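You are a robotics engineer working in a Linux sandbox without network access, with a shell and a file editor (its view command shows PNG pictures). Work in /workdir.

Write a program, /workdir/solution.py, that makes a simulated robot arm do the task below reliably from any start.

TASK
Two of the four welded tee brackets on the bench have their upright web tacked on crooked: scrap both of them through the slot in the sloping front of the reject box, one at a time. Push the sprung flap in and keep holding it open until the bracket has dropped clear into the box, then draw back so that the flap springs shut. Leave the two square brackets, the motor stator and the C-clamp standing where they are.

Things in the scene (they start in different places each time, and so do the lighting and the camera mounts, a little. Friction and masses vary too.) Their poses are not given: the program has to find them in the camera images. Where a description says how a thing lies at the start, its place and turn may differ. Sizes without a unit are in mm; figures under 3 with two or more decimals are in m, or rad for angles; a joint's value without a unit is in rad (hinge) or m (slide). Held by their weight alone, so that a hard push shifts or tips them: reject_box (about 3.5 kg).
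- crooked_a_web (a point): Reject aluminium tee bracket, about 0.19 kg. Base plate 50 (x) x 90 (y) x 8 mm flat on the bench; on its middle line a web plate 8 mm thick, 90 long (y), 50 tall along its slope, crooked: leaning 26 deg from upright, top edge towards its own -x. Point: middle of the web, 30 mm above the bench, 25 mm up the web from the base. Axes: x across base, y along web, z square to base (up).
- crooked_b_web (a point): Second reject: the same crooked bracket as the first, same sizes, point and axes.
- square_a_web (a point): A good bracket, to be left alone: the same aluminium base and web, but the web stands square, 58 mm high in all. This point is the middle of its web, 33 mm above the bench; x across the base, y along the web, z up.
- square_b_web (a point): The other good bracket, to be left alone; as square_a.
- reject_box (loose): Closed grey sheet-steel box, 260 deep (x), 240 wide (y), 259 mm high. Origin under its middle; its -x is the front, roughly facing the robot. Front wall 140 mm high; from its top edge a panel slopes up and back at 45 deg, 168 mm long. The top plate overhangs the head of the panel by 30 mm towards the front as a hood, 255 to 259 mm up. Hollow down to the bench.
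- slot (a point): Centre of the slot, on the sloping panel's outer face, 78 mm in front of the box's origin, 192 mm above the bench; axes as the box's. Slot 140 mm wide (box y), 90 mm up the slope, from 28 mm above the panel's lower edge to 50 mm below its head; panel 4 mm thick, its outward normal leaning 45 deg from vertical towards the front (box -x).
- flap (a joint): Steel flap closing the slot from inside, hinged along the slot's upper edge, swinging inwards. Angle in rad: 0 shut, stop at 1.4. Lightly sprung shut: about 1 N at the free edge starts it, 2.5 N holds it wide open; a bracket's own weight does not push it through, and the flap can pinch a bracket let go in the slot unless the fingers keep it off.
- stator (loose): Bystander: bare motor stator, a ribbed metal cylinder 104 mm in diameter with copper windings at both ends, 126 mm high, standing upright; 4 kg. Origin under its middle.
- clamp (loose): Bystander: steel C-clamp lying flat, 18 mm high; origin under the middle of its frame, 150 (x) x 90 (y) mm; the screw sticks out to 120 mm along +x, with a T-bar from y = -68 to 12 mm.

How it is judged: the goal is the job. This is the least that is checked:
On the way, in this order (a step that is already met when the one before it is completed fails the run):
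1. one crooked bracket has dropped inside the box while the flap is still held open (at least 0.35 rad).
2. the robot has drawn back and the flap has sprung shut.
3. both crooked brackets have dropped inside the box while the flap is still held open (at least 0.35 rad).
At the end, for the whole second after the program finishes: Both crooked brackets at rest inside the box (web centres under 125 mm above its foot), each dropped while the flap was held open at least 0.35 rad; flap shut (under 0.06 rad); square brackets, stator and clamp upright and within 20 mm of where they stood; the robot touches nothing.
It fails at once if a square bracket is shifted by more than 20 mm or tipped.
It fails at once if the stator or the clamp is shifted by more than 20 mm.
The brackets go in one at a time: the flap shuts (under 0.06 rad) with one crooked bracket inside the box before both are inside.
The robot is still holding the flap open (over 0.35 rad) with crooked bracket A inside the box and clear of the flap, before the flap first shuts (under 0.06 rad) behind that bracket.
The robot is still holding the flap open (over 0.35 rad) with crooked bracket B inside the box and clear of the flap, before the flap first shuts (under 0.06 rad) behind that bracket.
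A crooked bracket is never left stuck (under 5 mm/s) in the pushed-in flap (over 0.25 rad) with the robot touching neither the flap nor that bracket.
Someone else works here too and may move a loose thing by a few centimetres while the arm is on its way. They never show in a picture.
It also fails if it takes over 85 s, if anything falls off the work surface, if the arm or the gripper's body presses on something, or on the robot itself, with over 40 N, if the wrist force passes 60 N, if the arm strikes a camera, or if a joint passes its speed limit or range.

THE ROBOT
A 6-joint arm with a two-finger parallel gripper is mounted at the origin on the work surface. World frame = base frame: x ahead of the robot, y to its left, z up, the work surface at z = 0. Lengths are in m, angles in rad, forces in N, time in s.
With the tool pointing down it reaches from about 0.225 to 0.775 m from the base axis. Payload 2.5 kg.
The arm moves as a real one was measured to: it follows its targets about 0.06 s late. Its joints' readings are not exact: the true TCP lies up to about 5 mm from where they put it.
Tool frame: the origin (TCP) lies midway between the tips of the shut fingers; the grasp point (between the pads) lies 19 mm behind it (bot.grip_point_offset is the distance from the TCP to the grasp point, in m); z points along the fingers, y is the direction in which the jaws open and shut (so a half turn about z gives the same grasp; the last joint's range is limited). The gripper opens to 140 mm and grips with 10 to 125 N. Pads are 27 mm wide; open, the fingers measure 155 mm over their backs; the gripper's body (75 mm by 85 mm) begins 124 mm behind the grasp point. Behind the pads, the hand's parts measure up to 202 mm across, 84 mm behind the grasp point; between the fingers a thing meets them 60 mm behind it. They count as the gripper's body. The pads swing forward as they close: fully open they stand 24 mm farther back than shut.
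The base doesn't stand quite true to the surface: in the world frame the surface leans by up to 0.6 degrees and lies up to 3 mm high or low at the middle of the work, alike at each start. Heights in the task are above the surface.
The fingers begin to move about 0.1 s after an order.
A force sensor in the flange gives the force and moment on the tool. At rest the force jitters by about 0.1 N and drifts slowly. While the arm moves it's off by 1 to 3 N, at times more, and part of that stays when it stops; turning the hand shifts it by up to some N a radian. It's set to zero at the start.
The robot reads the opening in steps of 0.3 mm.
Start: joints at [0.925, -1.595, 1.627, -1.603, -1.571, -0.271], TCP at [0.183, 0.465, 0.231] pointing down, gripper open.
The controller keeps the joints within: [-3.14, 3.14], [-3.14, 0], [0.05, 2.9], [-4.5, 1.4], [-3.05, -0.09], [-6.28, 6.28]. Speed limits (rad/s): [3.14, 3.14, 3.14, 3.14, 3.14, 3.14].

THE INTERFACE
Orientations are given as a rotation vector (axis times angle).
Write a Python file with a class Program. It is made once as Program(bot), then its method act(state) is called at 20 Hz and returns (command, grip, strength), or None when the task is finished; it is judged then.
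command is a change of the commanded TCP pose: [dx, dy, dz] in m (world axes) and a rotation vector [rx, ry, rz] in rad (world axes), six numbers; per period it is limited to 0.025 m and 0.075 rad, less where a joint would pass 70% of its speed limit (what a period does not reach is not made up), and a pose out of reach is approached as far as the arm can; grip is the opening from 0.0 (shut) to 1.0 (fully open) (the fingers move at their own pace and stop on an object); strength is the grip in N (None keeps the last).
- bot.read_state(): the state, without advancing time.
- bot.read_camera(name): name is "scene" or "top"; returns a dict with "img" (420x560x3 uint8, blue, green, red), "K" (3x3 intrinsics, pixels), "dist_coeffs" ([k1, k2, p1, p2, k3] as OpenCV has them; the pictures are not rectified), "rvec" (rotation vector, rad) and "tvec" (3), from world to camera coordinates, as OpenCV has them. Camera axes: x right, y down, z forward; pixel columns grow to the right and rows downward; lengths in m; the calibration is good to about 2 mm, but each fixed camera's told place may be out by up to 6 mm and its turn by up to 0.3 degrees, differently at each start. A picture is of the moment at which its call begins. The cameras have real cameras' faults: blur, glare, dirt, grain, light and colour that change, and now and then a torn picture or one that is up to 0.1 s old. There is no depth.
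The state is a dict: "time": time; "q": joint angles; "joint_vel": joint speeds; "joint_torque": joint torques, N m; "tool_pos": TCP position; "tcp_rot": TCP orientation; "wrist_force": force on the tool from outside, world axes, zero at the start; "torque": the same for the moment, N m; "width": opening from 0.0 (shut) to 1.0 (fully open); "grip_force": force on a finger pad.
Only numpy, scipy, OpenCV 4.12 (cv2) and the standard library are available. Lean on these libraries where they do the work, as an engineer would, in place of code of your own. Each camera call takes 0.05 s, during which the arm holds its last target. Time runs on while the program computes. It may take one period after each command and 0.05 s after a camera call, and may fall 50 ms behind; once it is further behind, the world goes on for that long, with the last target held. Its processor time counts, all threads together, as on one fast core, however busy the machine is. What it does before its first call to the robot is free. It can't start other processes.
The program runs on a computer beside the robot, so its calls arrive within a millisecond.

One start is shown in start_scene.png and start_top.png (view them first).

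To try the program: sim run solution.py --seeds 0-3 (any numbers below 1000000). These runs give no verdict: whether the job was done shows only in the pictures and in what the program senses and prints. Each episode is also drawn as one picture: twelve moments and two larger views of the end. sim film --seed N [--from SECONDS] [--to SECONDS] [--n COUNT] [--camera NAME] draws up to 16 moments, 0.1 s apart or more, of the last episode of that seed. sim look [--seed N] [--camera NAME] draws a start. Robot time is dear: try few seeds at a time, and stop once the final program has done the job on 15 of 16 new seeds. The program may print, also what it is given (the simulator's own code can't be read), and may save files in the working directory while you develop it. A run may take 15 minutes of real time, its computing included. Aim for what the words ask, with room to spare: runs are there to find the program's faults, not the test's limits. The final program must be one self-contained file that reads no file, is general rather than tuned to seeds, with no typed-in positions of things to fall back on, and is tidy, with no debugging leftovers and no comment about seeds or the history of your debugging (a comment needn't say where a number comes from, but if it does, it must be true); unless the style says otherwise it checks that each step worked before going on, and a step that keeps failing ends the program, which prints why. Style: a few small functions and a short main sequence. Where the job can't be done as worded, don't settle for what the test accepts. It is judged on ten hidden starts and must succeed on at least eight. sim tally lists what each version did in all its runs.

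View /workdir/start_scene.png

View /workdir/start_top.png

```bash
cd /workdir; ls -la; sim --help; sim run --help; sim look --help; sim film --help; nproc; python3 -c "import numpy, scipy, cv2; print(numpy.__version__, scipy.__version__, cv2.__version__)"; pip list 2>/dev/null
```

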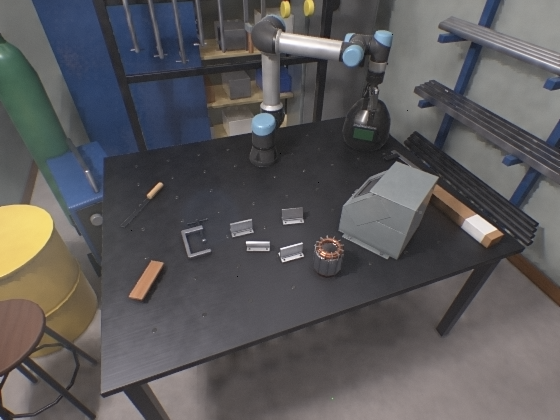

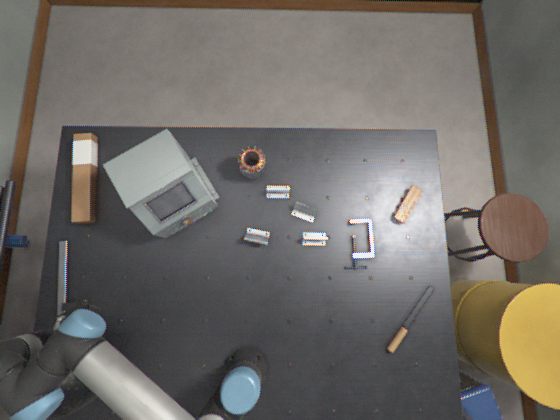

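```text
total 648
drwxr-xr-x  3 agent agent   4096 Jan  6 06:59 .
drwxr-xr-x 23 root  root    4096 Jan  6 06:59 ..
drwxr-xr-x  2 agent agent   4096 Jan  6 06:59 pics
-rw-r--r--  1 agent agent 310345 Jan  1  1970 start_scene.png
-rw-r--r--  1 agent agent 336372 Jan  1  1970 start_top.png
usage: sim [-h] {run,look,film,tally} ...

positional arguments:
  {run,look,film,tally}

options:
  -h, --help            show this help message and exit
usage: sim run [-h] [--seeds SEEDS] [--film] program

positional arguments:
  program

options:
  -h, --help     show this help message and exit
  --seeds SEEDS
  --film
usage: sim look [-h] [--seed SEED] [--camera CAMERA]

options:
  -h, --help       show this help message and exit
  --seed SEED
  --camera CAMERA
usage: sim film [-h] [--seed SEED] [--from START] [--to STOP] [--n N]
                [--camera CAMERA]

options:
  -h, --help       show this help message and exit
  --seed SEED
  --from START
  --to STOP
  --n N
  --camera CAMERA
4
2.3.5 1.16.1 4.12.0
```

```bash
cd /workdir; mkdir -p data dev; cat > dev/grab.py <<'E'
import numpy as np, pickle, time, os
class Program:
    def __init__(s,bot):
        s.bot=bot
        st=bot.read_state(); print(st, bot.grip_point_offset, [a for a in dir(bot) if a[0]!='_'])
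        d={'scene':[], 'top':[]}
        for i in range(6):
            for n in d: d[n].append(bot.read_camera(n))
        for n in d: print(n,{k:np.round(v,4).tolist() for k,v in d[n][0].items() if k!='img'})
        k=len(os.listdir('/workdir/data'))
        pickle.dump(d,open('/workdir/data/g%d.pkl'%time.time_ns(),'wb'))
    def act(s,st): return None
E
sim run dev/grab.py --seeds 0-1; ls data pics
```

```text
seed 0: ran (1.9 s)
  peaks (forces smoothed over 0.04 s; joint_speed as a share of its limit): {'wrist_N': 0.02, 'joint_speed': 0.0}
  printed:
    {'time': 0.0, 'q': array([ 0.924696, -1.5945  ,  1.627212, -1.6035  , -1.5708  , -0.27132 ]), 'joint_vel': array([ 0.00168186, -0.00135998, -0.00329881, -0.00231258, -0.00372964,
            0.000111  ]), 'joint_torque': array([ 1.71110643e-01, -2.28617278e+01, -2.36732687e+01, -2.66848610e+00,
            8.74024623e-03,  1.90485938e-02]), 'tool_pos': array([0.18303962, 0.4652965 , 0.23119296]), 'tcp_rot': array([ 2.59639164e+00,  1.76870467e+00, -1.05363049e-05]), 'wrist_force': array([0., 0., 0.]), 'torque': array([-5.66847797e-05, -7.97572960e-04,  4.82460178e-04]), 'grip_force': 0.0, 'width': 1.0001} 0.0188 ['MotionError', 'grip_point_offset', 'read_camera', 'read_state']
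    scene {'K': [[338.4675, 0.0, 280.6638], [0.0, 337.9162, 210.34], [0.0, 0.0, 1.0]], 'dist_coeffs': [0.0, 0.0, 0.0, 0.0, 0.0], 'rvec': [2.0186, 1.3259, -0.5457], 'tvec': [-0.1388, -0.311, 1.783]}
    top {'K': [[320.8888, 0.0, 280.62], [0.0, 320.9413, 202.71], [0.0, 0.0, 1.0]], 'dist_coeffs': [-0.0328, 0.0366, -0.0002, 0.0, -0.0126], 'rvec': [2.1106, -2.1265, 0.205], 'tvec': [-0.1208, 0.6228, 1.1669]}
seed 1: ran (1.9 s)
  peaks (forces smoothed over 0.04 s; joint_speed as a share of its limit): {'wrist_N': 0.02, 'joint_speed': 0.0}
  printed:
    {'time': 0.0, 'q': array([ 0.924696, -1.5945  ,  1.6272  , -1.6035  , -1.5708  , -0.271296]), 'joint_vel': array([-0.00088465,  0.00044923, -0.00275141, -0.0009224 ,  0.00341218,
            0.00334936]), 'joint_torque': array([  0.18142341, -22.92408909, -23.64973142,  -2.66142362,
             0.06129182,   0.04431206]), 'tool_pos': array([0.18304219, 0.46529991, 0.23119886]), 'tcp_rot': array([2.59641604e+00, 1.76867568e+00, 7.31632265e-06]), 'wrist_force': array([0., 0., 0.]), 'torque': array([0.00924432, 0.00616253, 0.00348336]), 'grip_force': 0.0, 'width': 1.0001} 0.0188 ['MotionError', 'grip_point_offset', 'read_camera', 'read_state']
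    scene {'K': [[338.4675, 0.0, 280.6638], [0.0, 337.9162, 210.34], [0.0, 0.0, 1.0]], 'dist_coeffs': [0.0, 0.0, 0.0, 0.0, 0.0], 'rvec': [2.01, 1.2864, -0.5437], 'tvec': [-0.1624, -0.2998, 1.7694]}
    top {'K': [[320.8888, 0.0, 280.62], [0.0, 320.9413, 202.71], [0.0, 0.0, 1.0]], 'dist_coeffs': [-0.0328, 0.0366, -0.0002, 0.0, -0.0126], 'rvec': [2.0898, -2.1334, 0.2076], 'tvec': [-0.0974, 0.6207, 1.1862]}
2 run
data:
g1799218807629109091.pkl
g1799218807803858418.pkl

pics:
```

```bash
cd /workdir; sim run dev/grab.py --seeds 2-11 >/dev/null; i=0; for f in $(ls data/g*.pkl); do mv $f data/s$i.pkl; i=$((i+1)); done; cat > dev/v.py <<'E'
import pickle,cv2,numpy as np
for n in ('top','scene'):
    ims=[]
    for i in range(12):
        d=pickle.load(open(f'data/s{i}.pkl','rb'))
        ims.append(d[n][0]['img'][80:330,60:500])
    cv2.imwrite(f'pics/all_{n}.png',np.vstack([np.hstack(ims[r*3:r*3+3]) for r in range(4)]))
d=pickle.load(open(f'data/s0.pkl','rb'))
for n in d:
    c=d[n][0];R=cv2.Rodrigues(c['rvec'])[0];print(n,-R.T@c['tvec'])
    m=np.median([x['img'] for x in d[n]],0).astype(np.uint8)
    cv2.imwrite(f'pics/z_{n}.png',cv2.resize(m[110:300,90:450],None,fx=4,fy=4,interpolation=cv2.INTER_CUBIC))
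E
python3 dev/v.py
```

View /workdir/pics/all_top.png

View /workdir/pics/all_scene.png

View /workdir/pics/z_top.png

View /workdir/pics/z_scene.png

```text
scene [ 1.42089494 -0.50101743  0.98849025]
top [ 0.36701085 -0.11596258  1.28596155]
```

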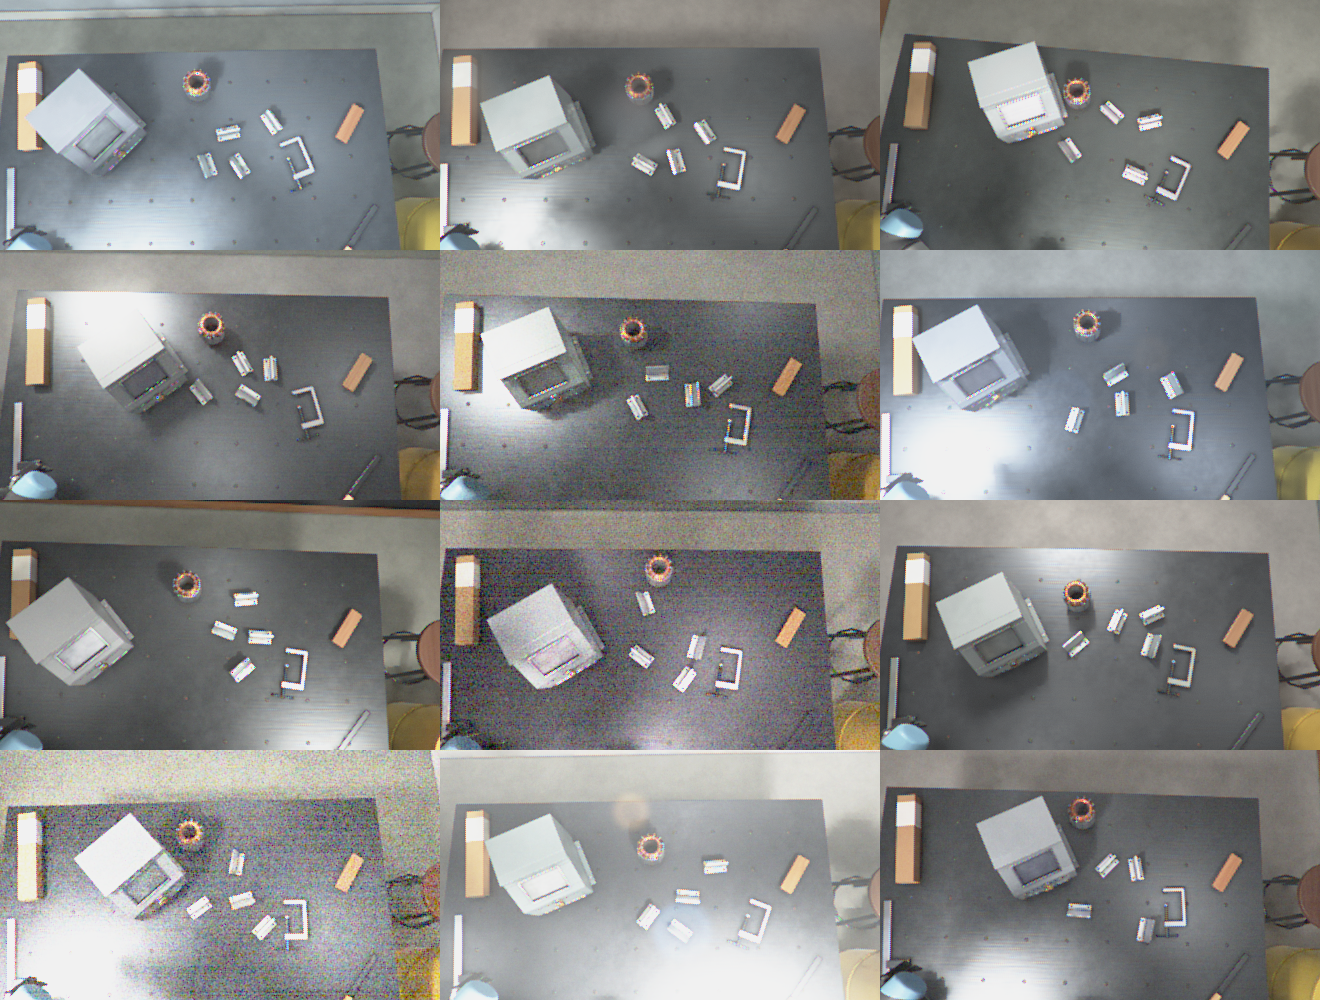

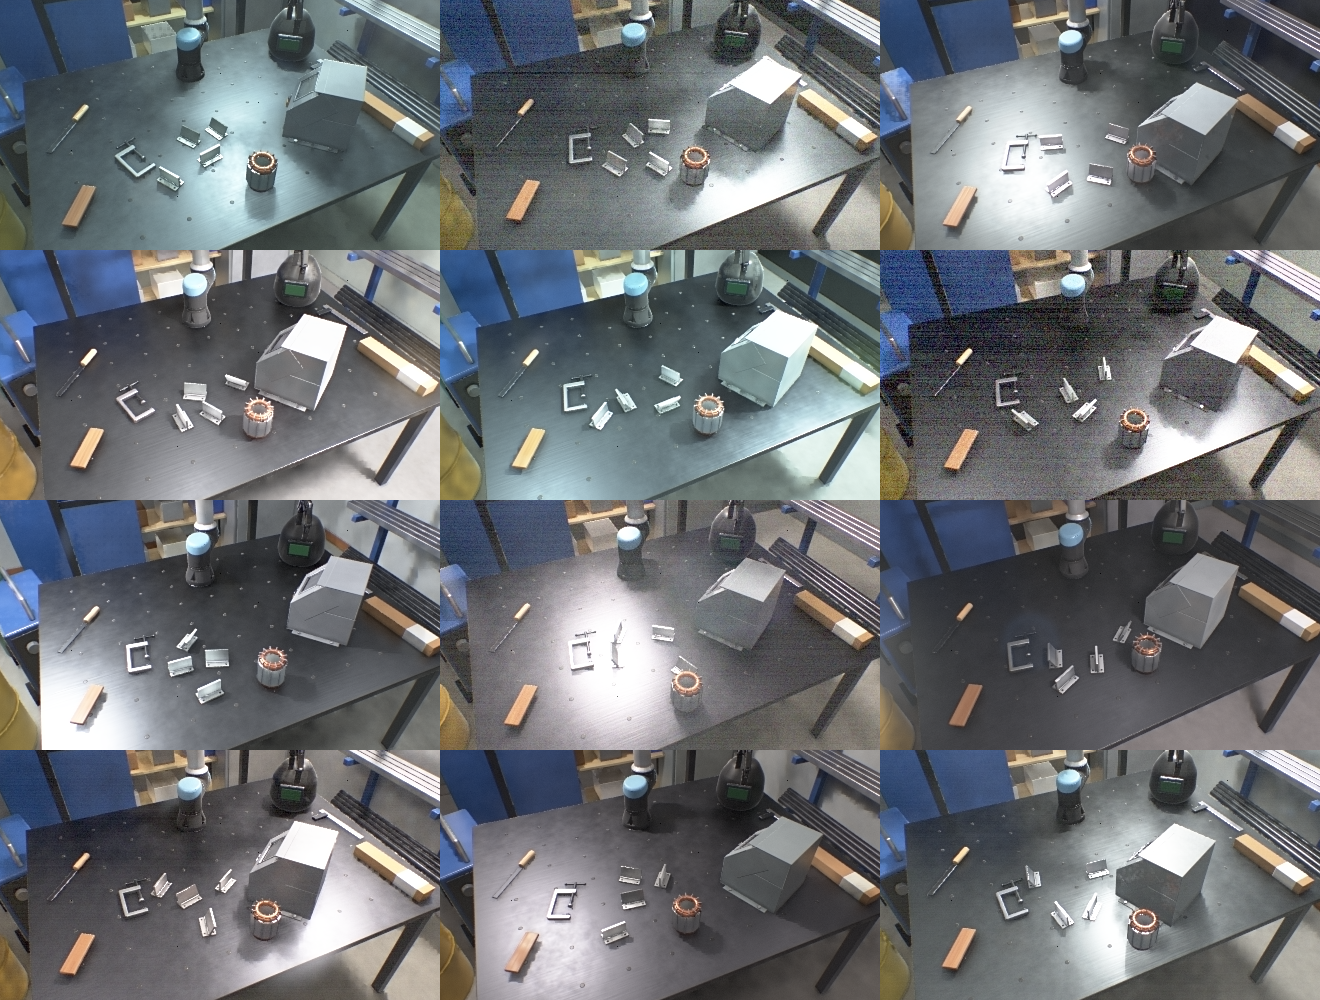

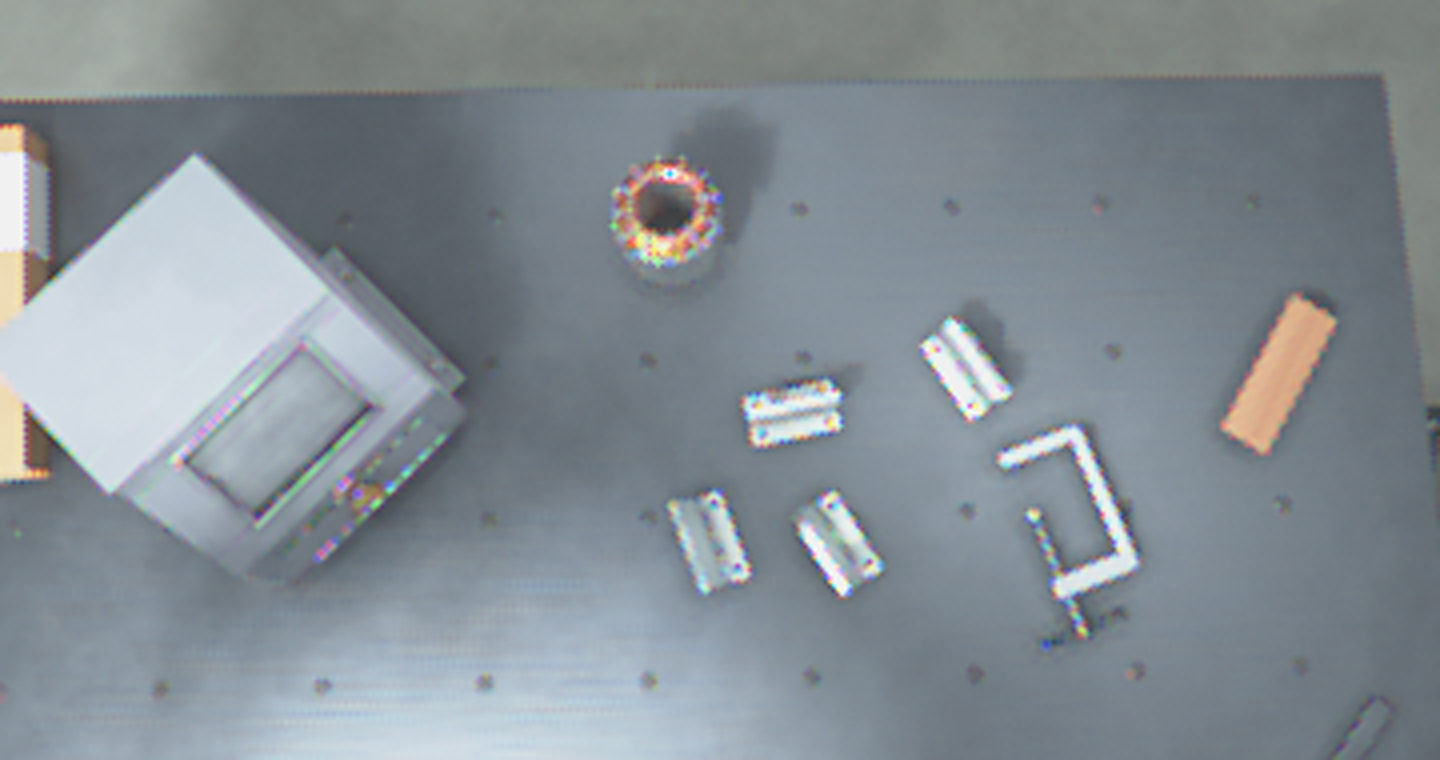

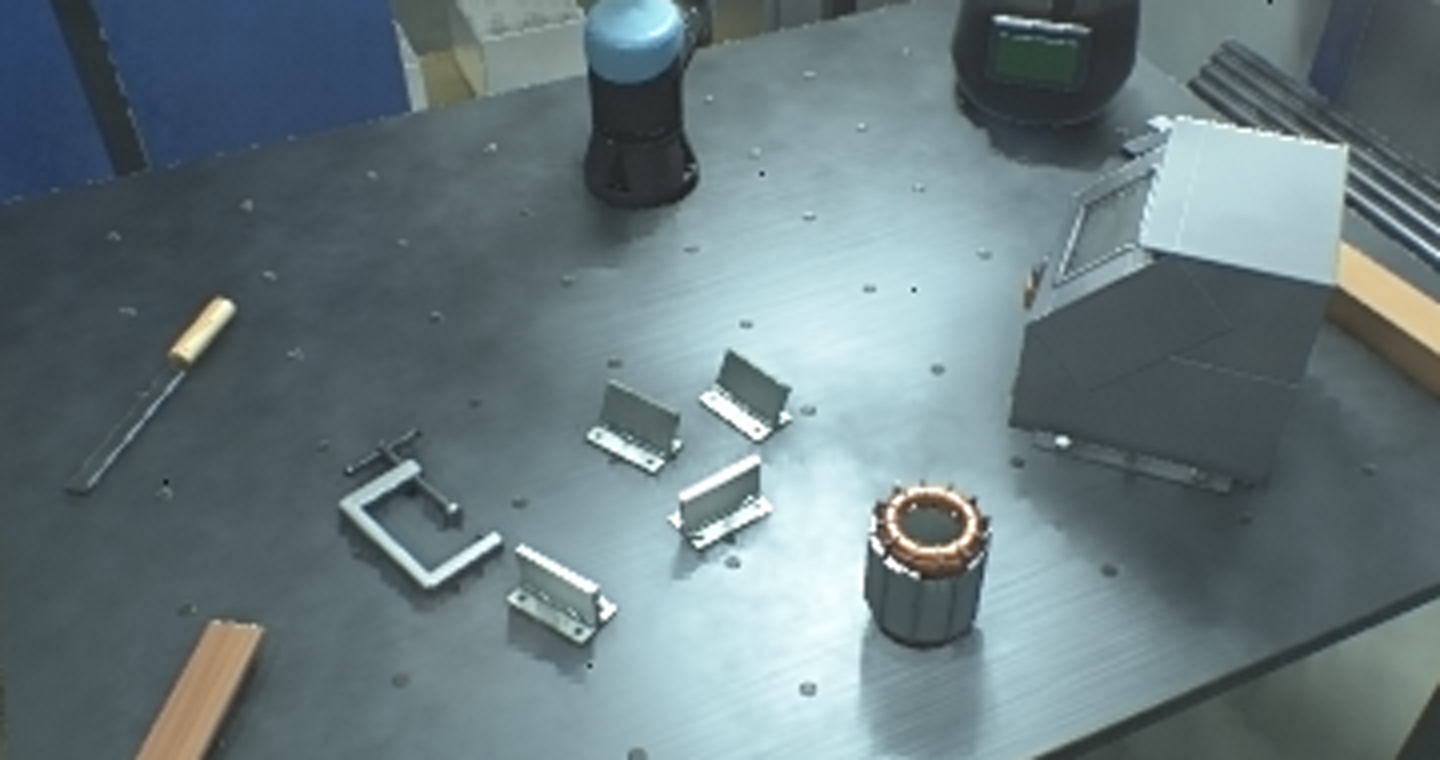

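```bash
cd /workdir; cat > dev/v2.py <<'E'
import pickle,cv2,numpy as np
ims=[]
for i in range(12):
    d=pickle.load(open(f'data/s{i}.pkl','rb'))
    row=[]
    for n in ('top','scene'):
        c=d[n][0]
        m=np.median([x['img'] for x in d[n]],0).astype(np.uint8)
        X,Y=np.meshgrid(np.arange(.8,.3,-.00125),np.arange(.2,-.42,-.00125),indexing='ij')
        uv=cv2.projectPoints(np.stack([X,Y,0*X+.008],-1).reshape(-1,3),c['rvec'],c['tvec'],c['K'],c['dist_coeffs'])[0].reshape(*X.shape,2).astype('f4')
        row.append(cv2.remap(m,uv,None,cv2.INTER_CUBIC))
    ims.append(np.hstack(row))
for k in range(2):
  cv2.imwrite(f'pics/o{k}.png',np.vstack([np.hstack(ims[k*6+r*2:k*6+r*2+2]) for r in range(3)]))
E
python3 dev/v2.py
```

View /workdir/pics/o0.png

View /workdir/pics/o1.png

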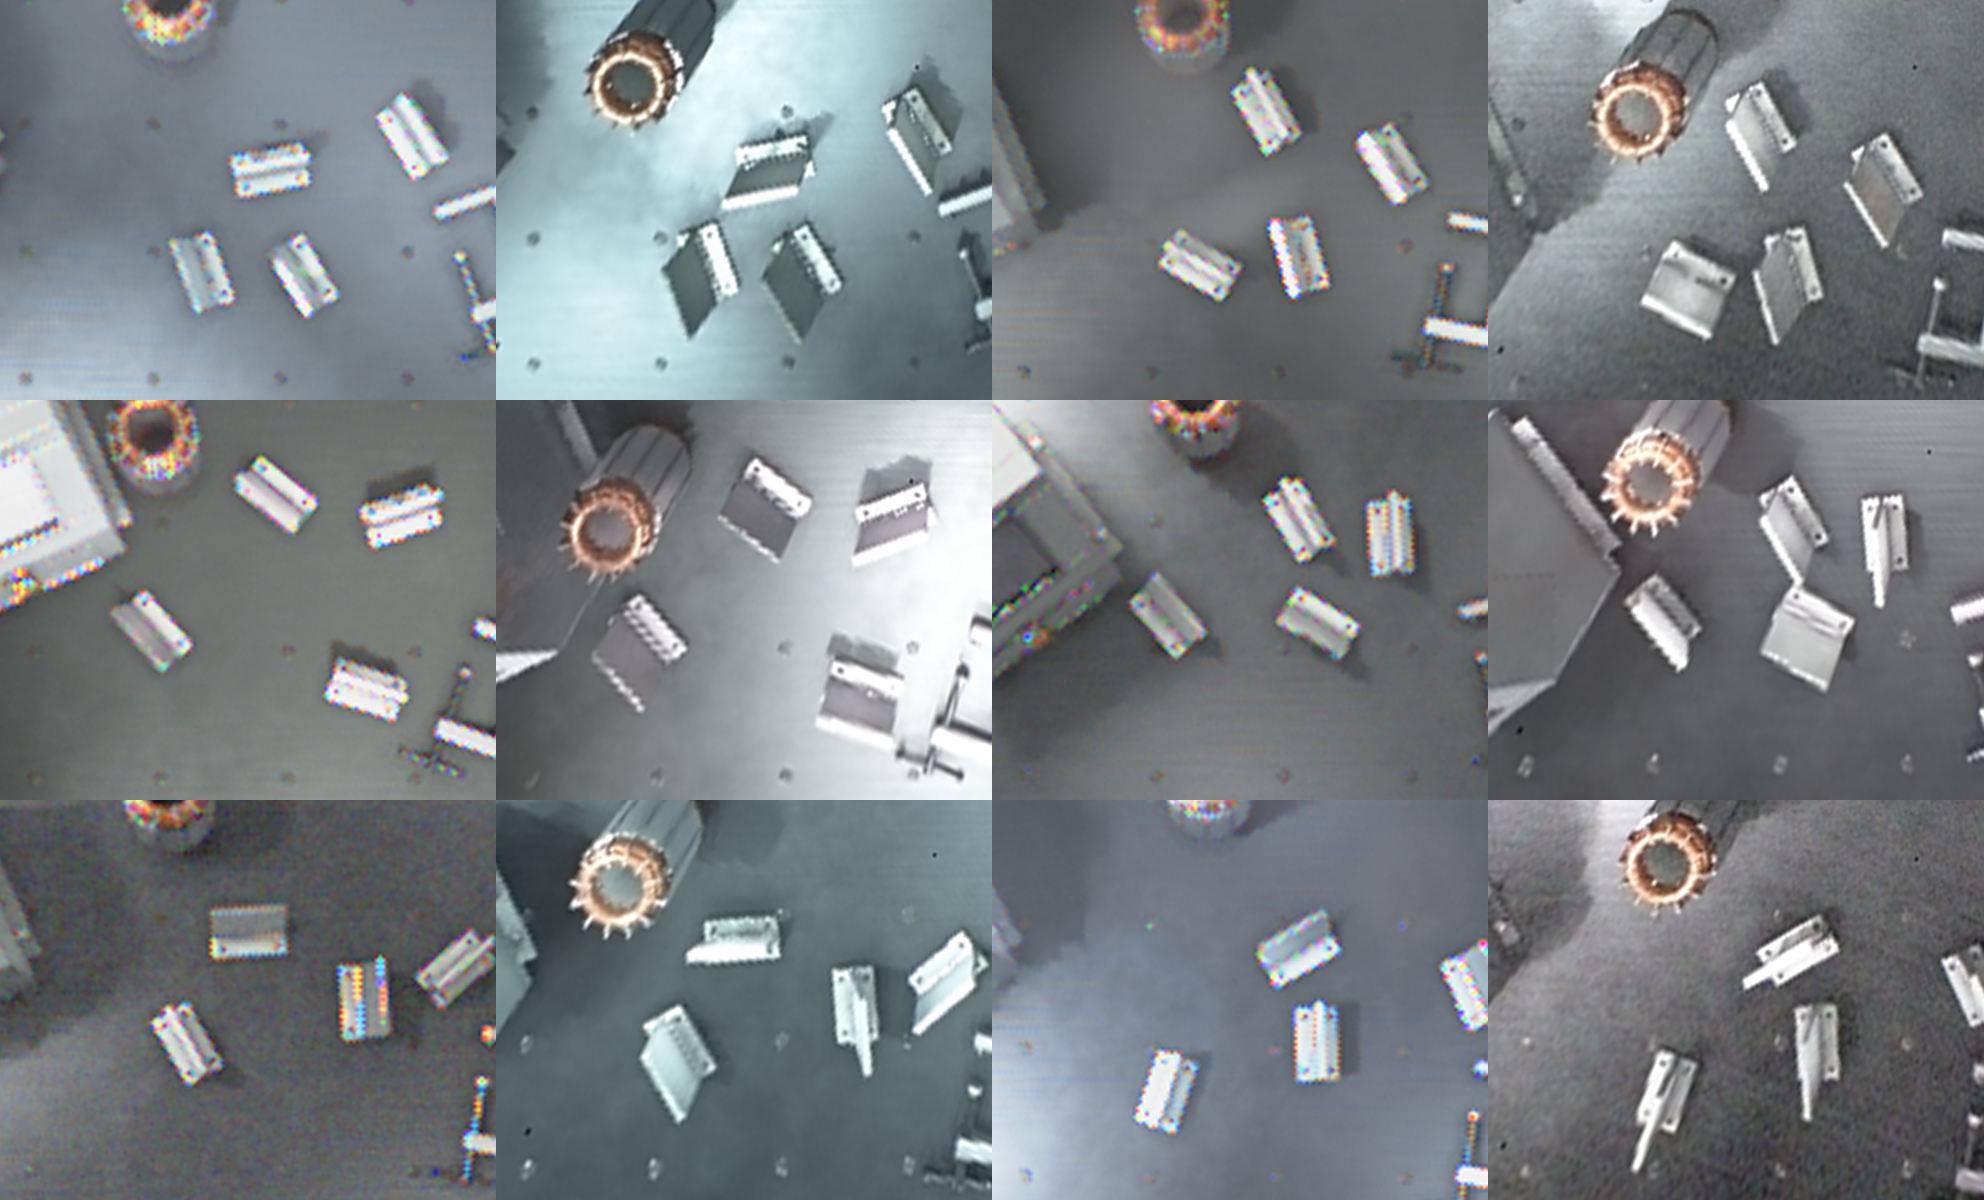

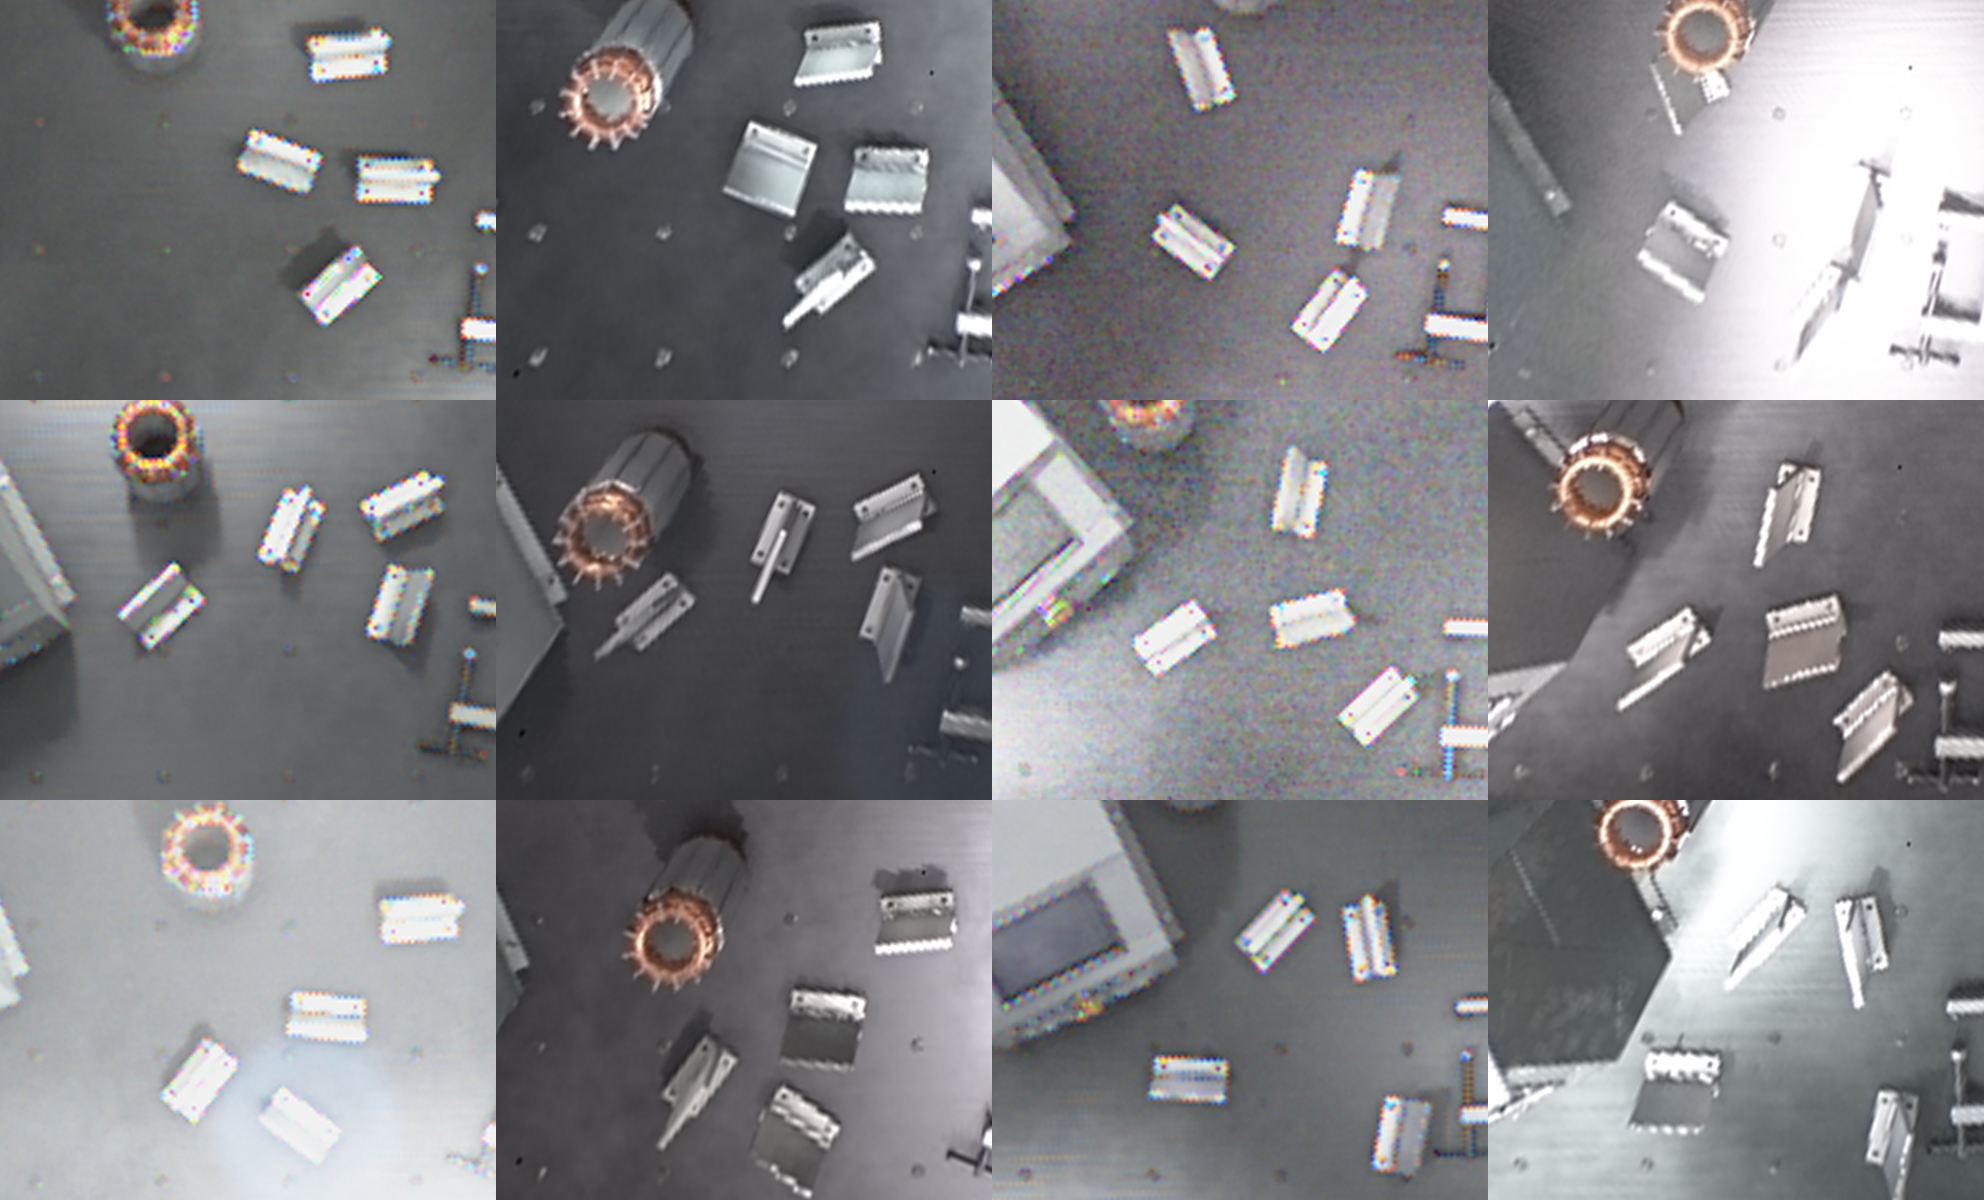

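```bash
cd /workdir; cat > dev/per.py <<'E'
import cv2
import numpy as np
from scipy.ndimage import map_coordinates, maximum_filter
from scipy.optimize import least_squares, minimize
from scipy.spatial.transform import Rotation

cv2.setNumThreads(1)

LEAN = np.radians(26)


class View:
    """An undistorted grey picture, the median of several frames, and its camera."""

    def __init__(self, frames):
        cam = frames[0]
        grey = [cv2.cvtColor(f["img"], cv2.COLOR_BGR2GRAY).astype(np.float32) for f in frames]
        middle = np.median(grey, axis=0)
        middle = np.mean(np.clip(grey, middle - 12, middle + 12), axis=0)
        self.grey = cv2.undistort(middle, cam["K"], cam["dist_coeffs"])
        turn = cv2.Rodrigues(cam["rvec"])[0]
        self.matrix = cam["K"] @ np.c_[turn, cam["tvec"]]
        self.eye = -turn.T @ cam["tvec"]

    def project(self, points):
        p = points @ self.matrix[:, :3].T + self.matrix[:, 3]
        return p[..., :2] / p[..., 2:]


def place(points, pose):
    """World positions of an object's points (n, 3) for one or many poses (..., 3) = x, y, yaw."""
    x, y, yaw = np.moveaxis(np.asarray(pose), -1, 0)[..., None]
    px, py, pz = np.asarray(points).T
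    c, s = np.cos(yaw), np.sin(yaw)
    return np.stack([x + c * px - s * py, y + s * px + c * py, pz + 0 * x], axis=-1)


def sample(image, pixels):
    return map_coordinates(image, [pixels[..., 1], pixels[..., 0]], order=1)


def prism(outline, half):
    """Faces, wound outwards, of an anticlockwise (x, z) outline drawn out along y."""
    near, far = (np.insert(np.array(outline, float), 1, y, axis=1) for y in (-half, half))
    sides = [np.array([near[i], near[i - 1], far[i - 1], far[i]]) for i in range(len(near))]
    return sides + [near, far[::-1]]


def faces_eye(face, eye):
    return np.cross(face[1] - face[0], face[2] - face[1]) @ (eye - face[0]) > 0


def own_frame(point, pose):
    return place([point - [pose[0], pose[1], 0]], [0, 0, -pose[2]])[0]

# ---- box
SLOT = np.array([-0.0784, 0, 0.1916])
UP_SLOPE = np.array([1, 0, 1]) / np.sqrt(2)
INWARD = np.array([1, 0, -1]) / np.sqrt(2)

def box_edges(eye, step):
    """Points along the box's edges that an eye in the box's frame sees, and the edges' directions."""
    body = prism([(-.13, 0), (.13, 0), (.13, .259), (-.011, .259), (-.13, .14)], .12)
    lid = np.array([[-.041, -.12, .259], [.13, -.12, .259], [.13, .12, .259], [-.041, .12, .259]])
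    slot = np.array([SLOT + u * UP_SLOPE + [0, y, 0] for u, y in [(-.045, -.07), (.045, -.07), (.045, .07), (-.045, .07)]])
    points, ways = [], []
    for face in body + [lid, slot]:
        if faces_eye(face, eye):
            for a, b in zip(face, np.roll(face, 1, axis=0)):
                if max(a[2], b[2]) == 0 or (face is not lid and min(a[2], b[2]) > .25): continue
                n = max(round(np.linalg.norm(b - a) / step), 1)
                points.append(a + np.outer((np.arange(n) + .5) / n, b - a))
                ways.append(np.tile((b - a) / np.linalg.norm(b - a), (n, 1)))
    points, keep = np.unique(np.round(np.vstack(points), 5), axis=0, return_index=True)
    ways = np.vstack(ways)[keep]
    at_lid = points + (eye - points) * ((.259 - points[:, 2]) / (eye[2] - points[:, 2]))[:, None]
    hidden = (points[:, 2] < .258) & (at_lid[:, 0] > -.041) & (at_lid[:, 0] < .13) & (abs(at_lid[:, 1]) < .12)
    return points[~hidden], ways[~hidden]


def edge_field(view, blur):
    """Edge strength and direction per pixel, as a complex number with twice the gradient's angle."""
    smooth = cv2.GaussianBlur(view.grey, (0, 0), 0.9)
    g = (cv2.Sobel(smooth, cv2.CV_32F, 1, 0) + 1j * cv2.Sobel(smooth, cv2.CV_32F, 0, 1)) / 8
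    f = g * g / (abs(g) + 1e-6) / (abs(g) + 6)
    return cv2.GaussianBlur(f.real, (0, 0), blur), cv2.GaussianBlur(f.imag, (0, 0), blur)


def edge_score(view, field, edges, poses):
    points, ways = edges
    pixels = view.project(place(points, poses))
    along = view.project(place(points + 0.002 * ways, poses)) - pixels
    twice = 2 * np.arctan2(along[..., 1], along[..., 0])
    return -np.mean(sample(field[0], pixels) * np.cos(twice) + sample(field[1], pixels) * np.sin(twice), axis=-1)


def refine_box(view, pose):
    edges = box_edges(own_frame(view.eye, pose), 0.008)
    for blur in (2.0, 0.5):
        field = edge_field(view, blur)
        fit = minimize(lambda p: -edge_score(view, field, edges, p), pose, method="Nelder-Mead",
                       options=dict(initial_simplex=pose + blur * np.vstack([[0, 0, 0], np.diag([.004, .004, .02])]), xatol=3e-4, fatol=1e-3))
        pose = fit.x
    return pose, -fit.fun


def search_box(views):
    grid = np.mgrid[0.35:0.95:0.015, -1.3:1.3:0.025, -0.6:0.61:0.1].reshape(3, -1).T
    poses = np.c_[grid[:, 0] * np.cos(grid[:, 1]), grid[:, 0] * np.sin(grid[:, 1]), grid[:, 1] + grid[:, 2]]
    edges = box_edges(np.array([-.5, 0, 1.3]), 0.05)
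    top = views[0]
    score = edge_score(top, edge_field(top, 2.5), edges, poses)
    best = poses[np.argsort(-score)[:150]]
    fields = [edge_field(v, 2.5) for v in views]
    score = [sum(edge_score(v, f, box_edges(own_frame(v.eye, p), .02), p) for v, f in zip(views, fields)) for p in best]
    return best[np.argmax(score)]

# ---- brackets
def bracket_faces(lean):
    up, across = np.array([-np.sin(lean), np.cos(lean)]), np.array([np.cos(lean), np.sin(lean)]) * .004
    root, foot = np.array([0, .008]), np.array([.004 / np.cos(lean), 0])
    web = [root - foot, root + foot, root + .05 * up + across, root + .05 * up - across]
    return prism([(-.025, 0), (.025, 0), (.025, .008), (-.025, .008)], .045) + prism(web, .045)


def band_pass(image):
    return cv2.GaussianBlur(image, (0, 0), 0.8) - cv2.GaussianBlur(image, (0, 0), 4)


def fit_bracket(view, pose, lean, dbg=None):
    """Fit a flat-shaded bracket to the picture; gives its pose and the share of the patch left unexplained."""
    half, fine = 24, 4
    centre = view.project(place([[0, 0, .025]], pose))[0].round()
    patch = band_pass(cv2.getRectSubPix(view.grey, (2 * half + 1,) * 2, tuple(centre)))
    eye = own_frame(view.eye, pose)
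    faces = [f for f in bracket_faces(lean) if faces_eye(f, eye)]
    ...
E
cat > dev/tb.py <<'E'
import sys,pickle,time; sys.path.insert(0,'dev')
from per import *
ims=[]
for i in range(12):
    d=pickle.load(open(f'data/s{i}.pkl','rb'))
    vs=[View(d[n]) for n in ('top','scene')]
    t=time.time(); p=search_box(vs); t1=time.time()
    r=[refine_box(v,p) for v in vs]
    print(i,p.round(3),[(a.round(4),round(b,2)) for a,b in r],((r[0][0]-r[1][0])*1000).round(1),'face',round(r[0][0][2]-np.arctan2(p[1],p[0]),2),round(t1-t,2),round(time.time()-t1,2))
    for v,(a,b) in zip(vs,r):
        c=v.project(place([[0,0,.13]],a))[0].round()
        im=cv2.cvtColor(cv2.resize(cv2.getRectSubPix(v.grey,(151,151),tuple(c)),None,fx=2.,fy=2.,interpolation=cv2.INTER_CUBIC).clip(0,255).astype('u1'),8)
        for q in v.project(place(box_edges(own_frame(v.eye,a),.015)[0],a)):
            cv2.circle(im,tuple((((q-c+75)*2+.5)*16).astype(int)),14,(0,0,255),-1,16,4)
        ims.append(im)
cv2.imwrite('pics/b.png',np.vstack([np.hstack(ims[r*6:r*6+6]) for r in range(4)]))
E
python3 dev/tb.py
```

View /workdir/pics/b.png

```text
0 [0.605 0.371 0.75 ] [(array([0.6032, 0.3653, 0.7833]), np.float64(0.54)), (array([0.6081, 0.3575, 0.7835]), np.float64(0.47))] [-4.9  7.8 -0.3] face 0.23 3.32 0.09
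1 [0.578 0.297 0.375] [(array([0.58  , 0.3026, 0.4097]), np.float64(0.59)), (array([0.5596, 0.314 , 0.397 ]), np.float64(0.56))] [ 20.5 -11.4  12.7] face -0.07 1.64 0.09
2 [0.678 0.21  0.4  ] [(array([0.6817, 0.2041, 0.4292]), np.float64(0.63)), (array([0.6752, 0.2107, 0.449 ]), np.float64(0.54))] [  6.5  -6.5 -19.8] face 0.13 1.84 0.08
3 [0.616 0.208 0.625] [(array([0.6118, 0.209 , 0.6326]), np.float64(0.34)), (array([0.6118, 0.2101, 0.6314]), np.float64(0.68))] [ 0.  -1.1  1.1] face 0.31 3.07 0.14
4 [0.631 0.325 0.475] [(array([0.6407, 0.3203, 0.4361]), np.float64(0.53)), (array([0.6299, 0.3226, 0.4444]), np.float64(0.62))] [10.8 -2.3 -8.3] face -0.04 2.59 0.15
5 [0.645 0.332 0.575] [(array([0.6434, 0.3348, 0.513 ]), np.float64(0.59)), (array([0.6404, 0.3324, 0.5284]), np.float64(0.61))] [  3.    2.4 -15.4] face 0.04 2.68 0.17
6 [0.539 0.389 0.725] [(array([0.5467, 0.3843, 0.718 ]), np.float64(0.55)), (array([0.5585, 0.3787, 0.7127]), np.float64(0.7))] [-11.8   5.6   5.4] face 0.09 2.16 0.1
7 [0.545 0.263 0.55 ] [(array([0.5452, 0.2714, 0.5618]), np.float64(0.53)), (array([0.5469, 0.2728, 0.5685]), np.float64(0.51))] [-1.7 -1.4 -6.7] face 0.11 1.73 0.1
8 [0.572 0.276 0.45 ] [(array([0.5721, 0.2791, 0.4852]), np.float64(0.57)), (array([0.5701, 0.2872, 0.4858]), np.float64(0.57))] [ 2.  -8.1 -0.6] face 0.04 3.71 0.15
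9 [0.621 0.192 0.7  ] [(array([0.6322, 0.1945, 0.7116]), np.float64(0.6)), (array([0.6196, 0.1997, 0.7195]), np.float64(0.66))] [12.6 -5.2 -7.9] face 0.41 4.53 0.13
10 [0.623 0.34  0.4  ] [(array([0.6234, 0.3354, 0.4182]), np.float64(0.49)), (array([0.6238, 0.3311, 0.4229]), np.float64(0.56))] [-0.4  4.3 -4.7] face -0.08 4.15 0.1
11 [0.666 0.135 0.5  ] [(array([0.6591, 0.1305, 0.4575]), np.float64(0.64)), (array([0.6606, 0.1373, 0.4656]), np.float64(0.58))] [-1.5 -6.8 -8.1] face 0.26 5.64 0.18
```

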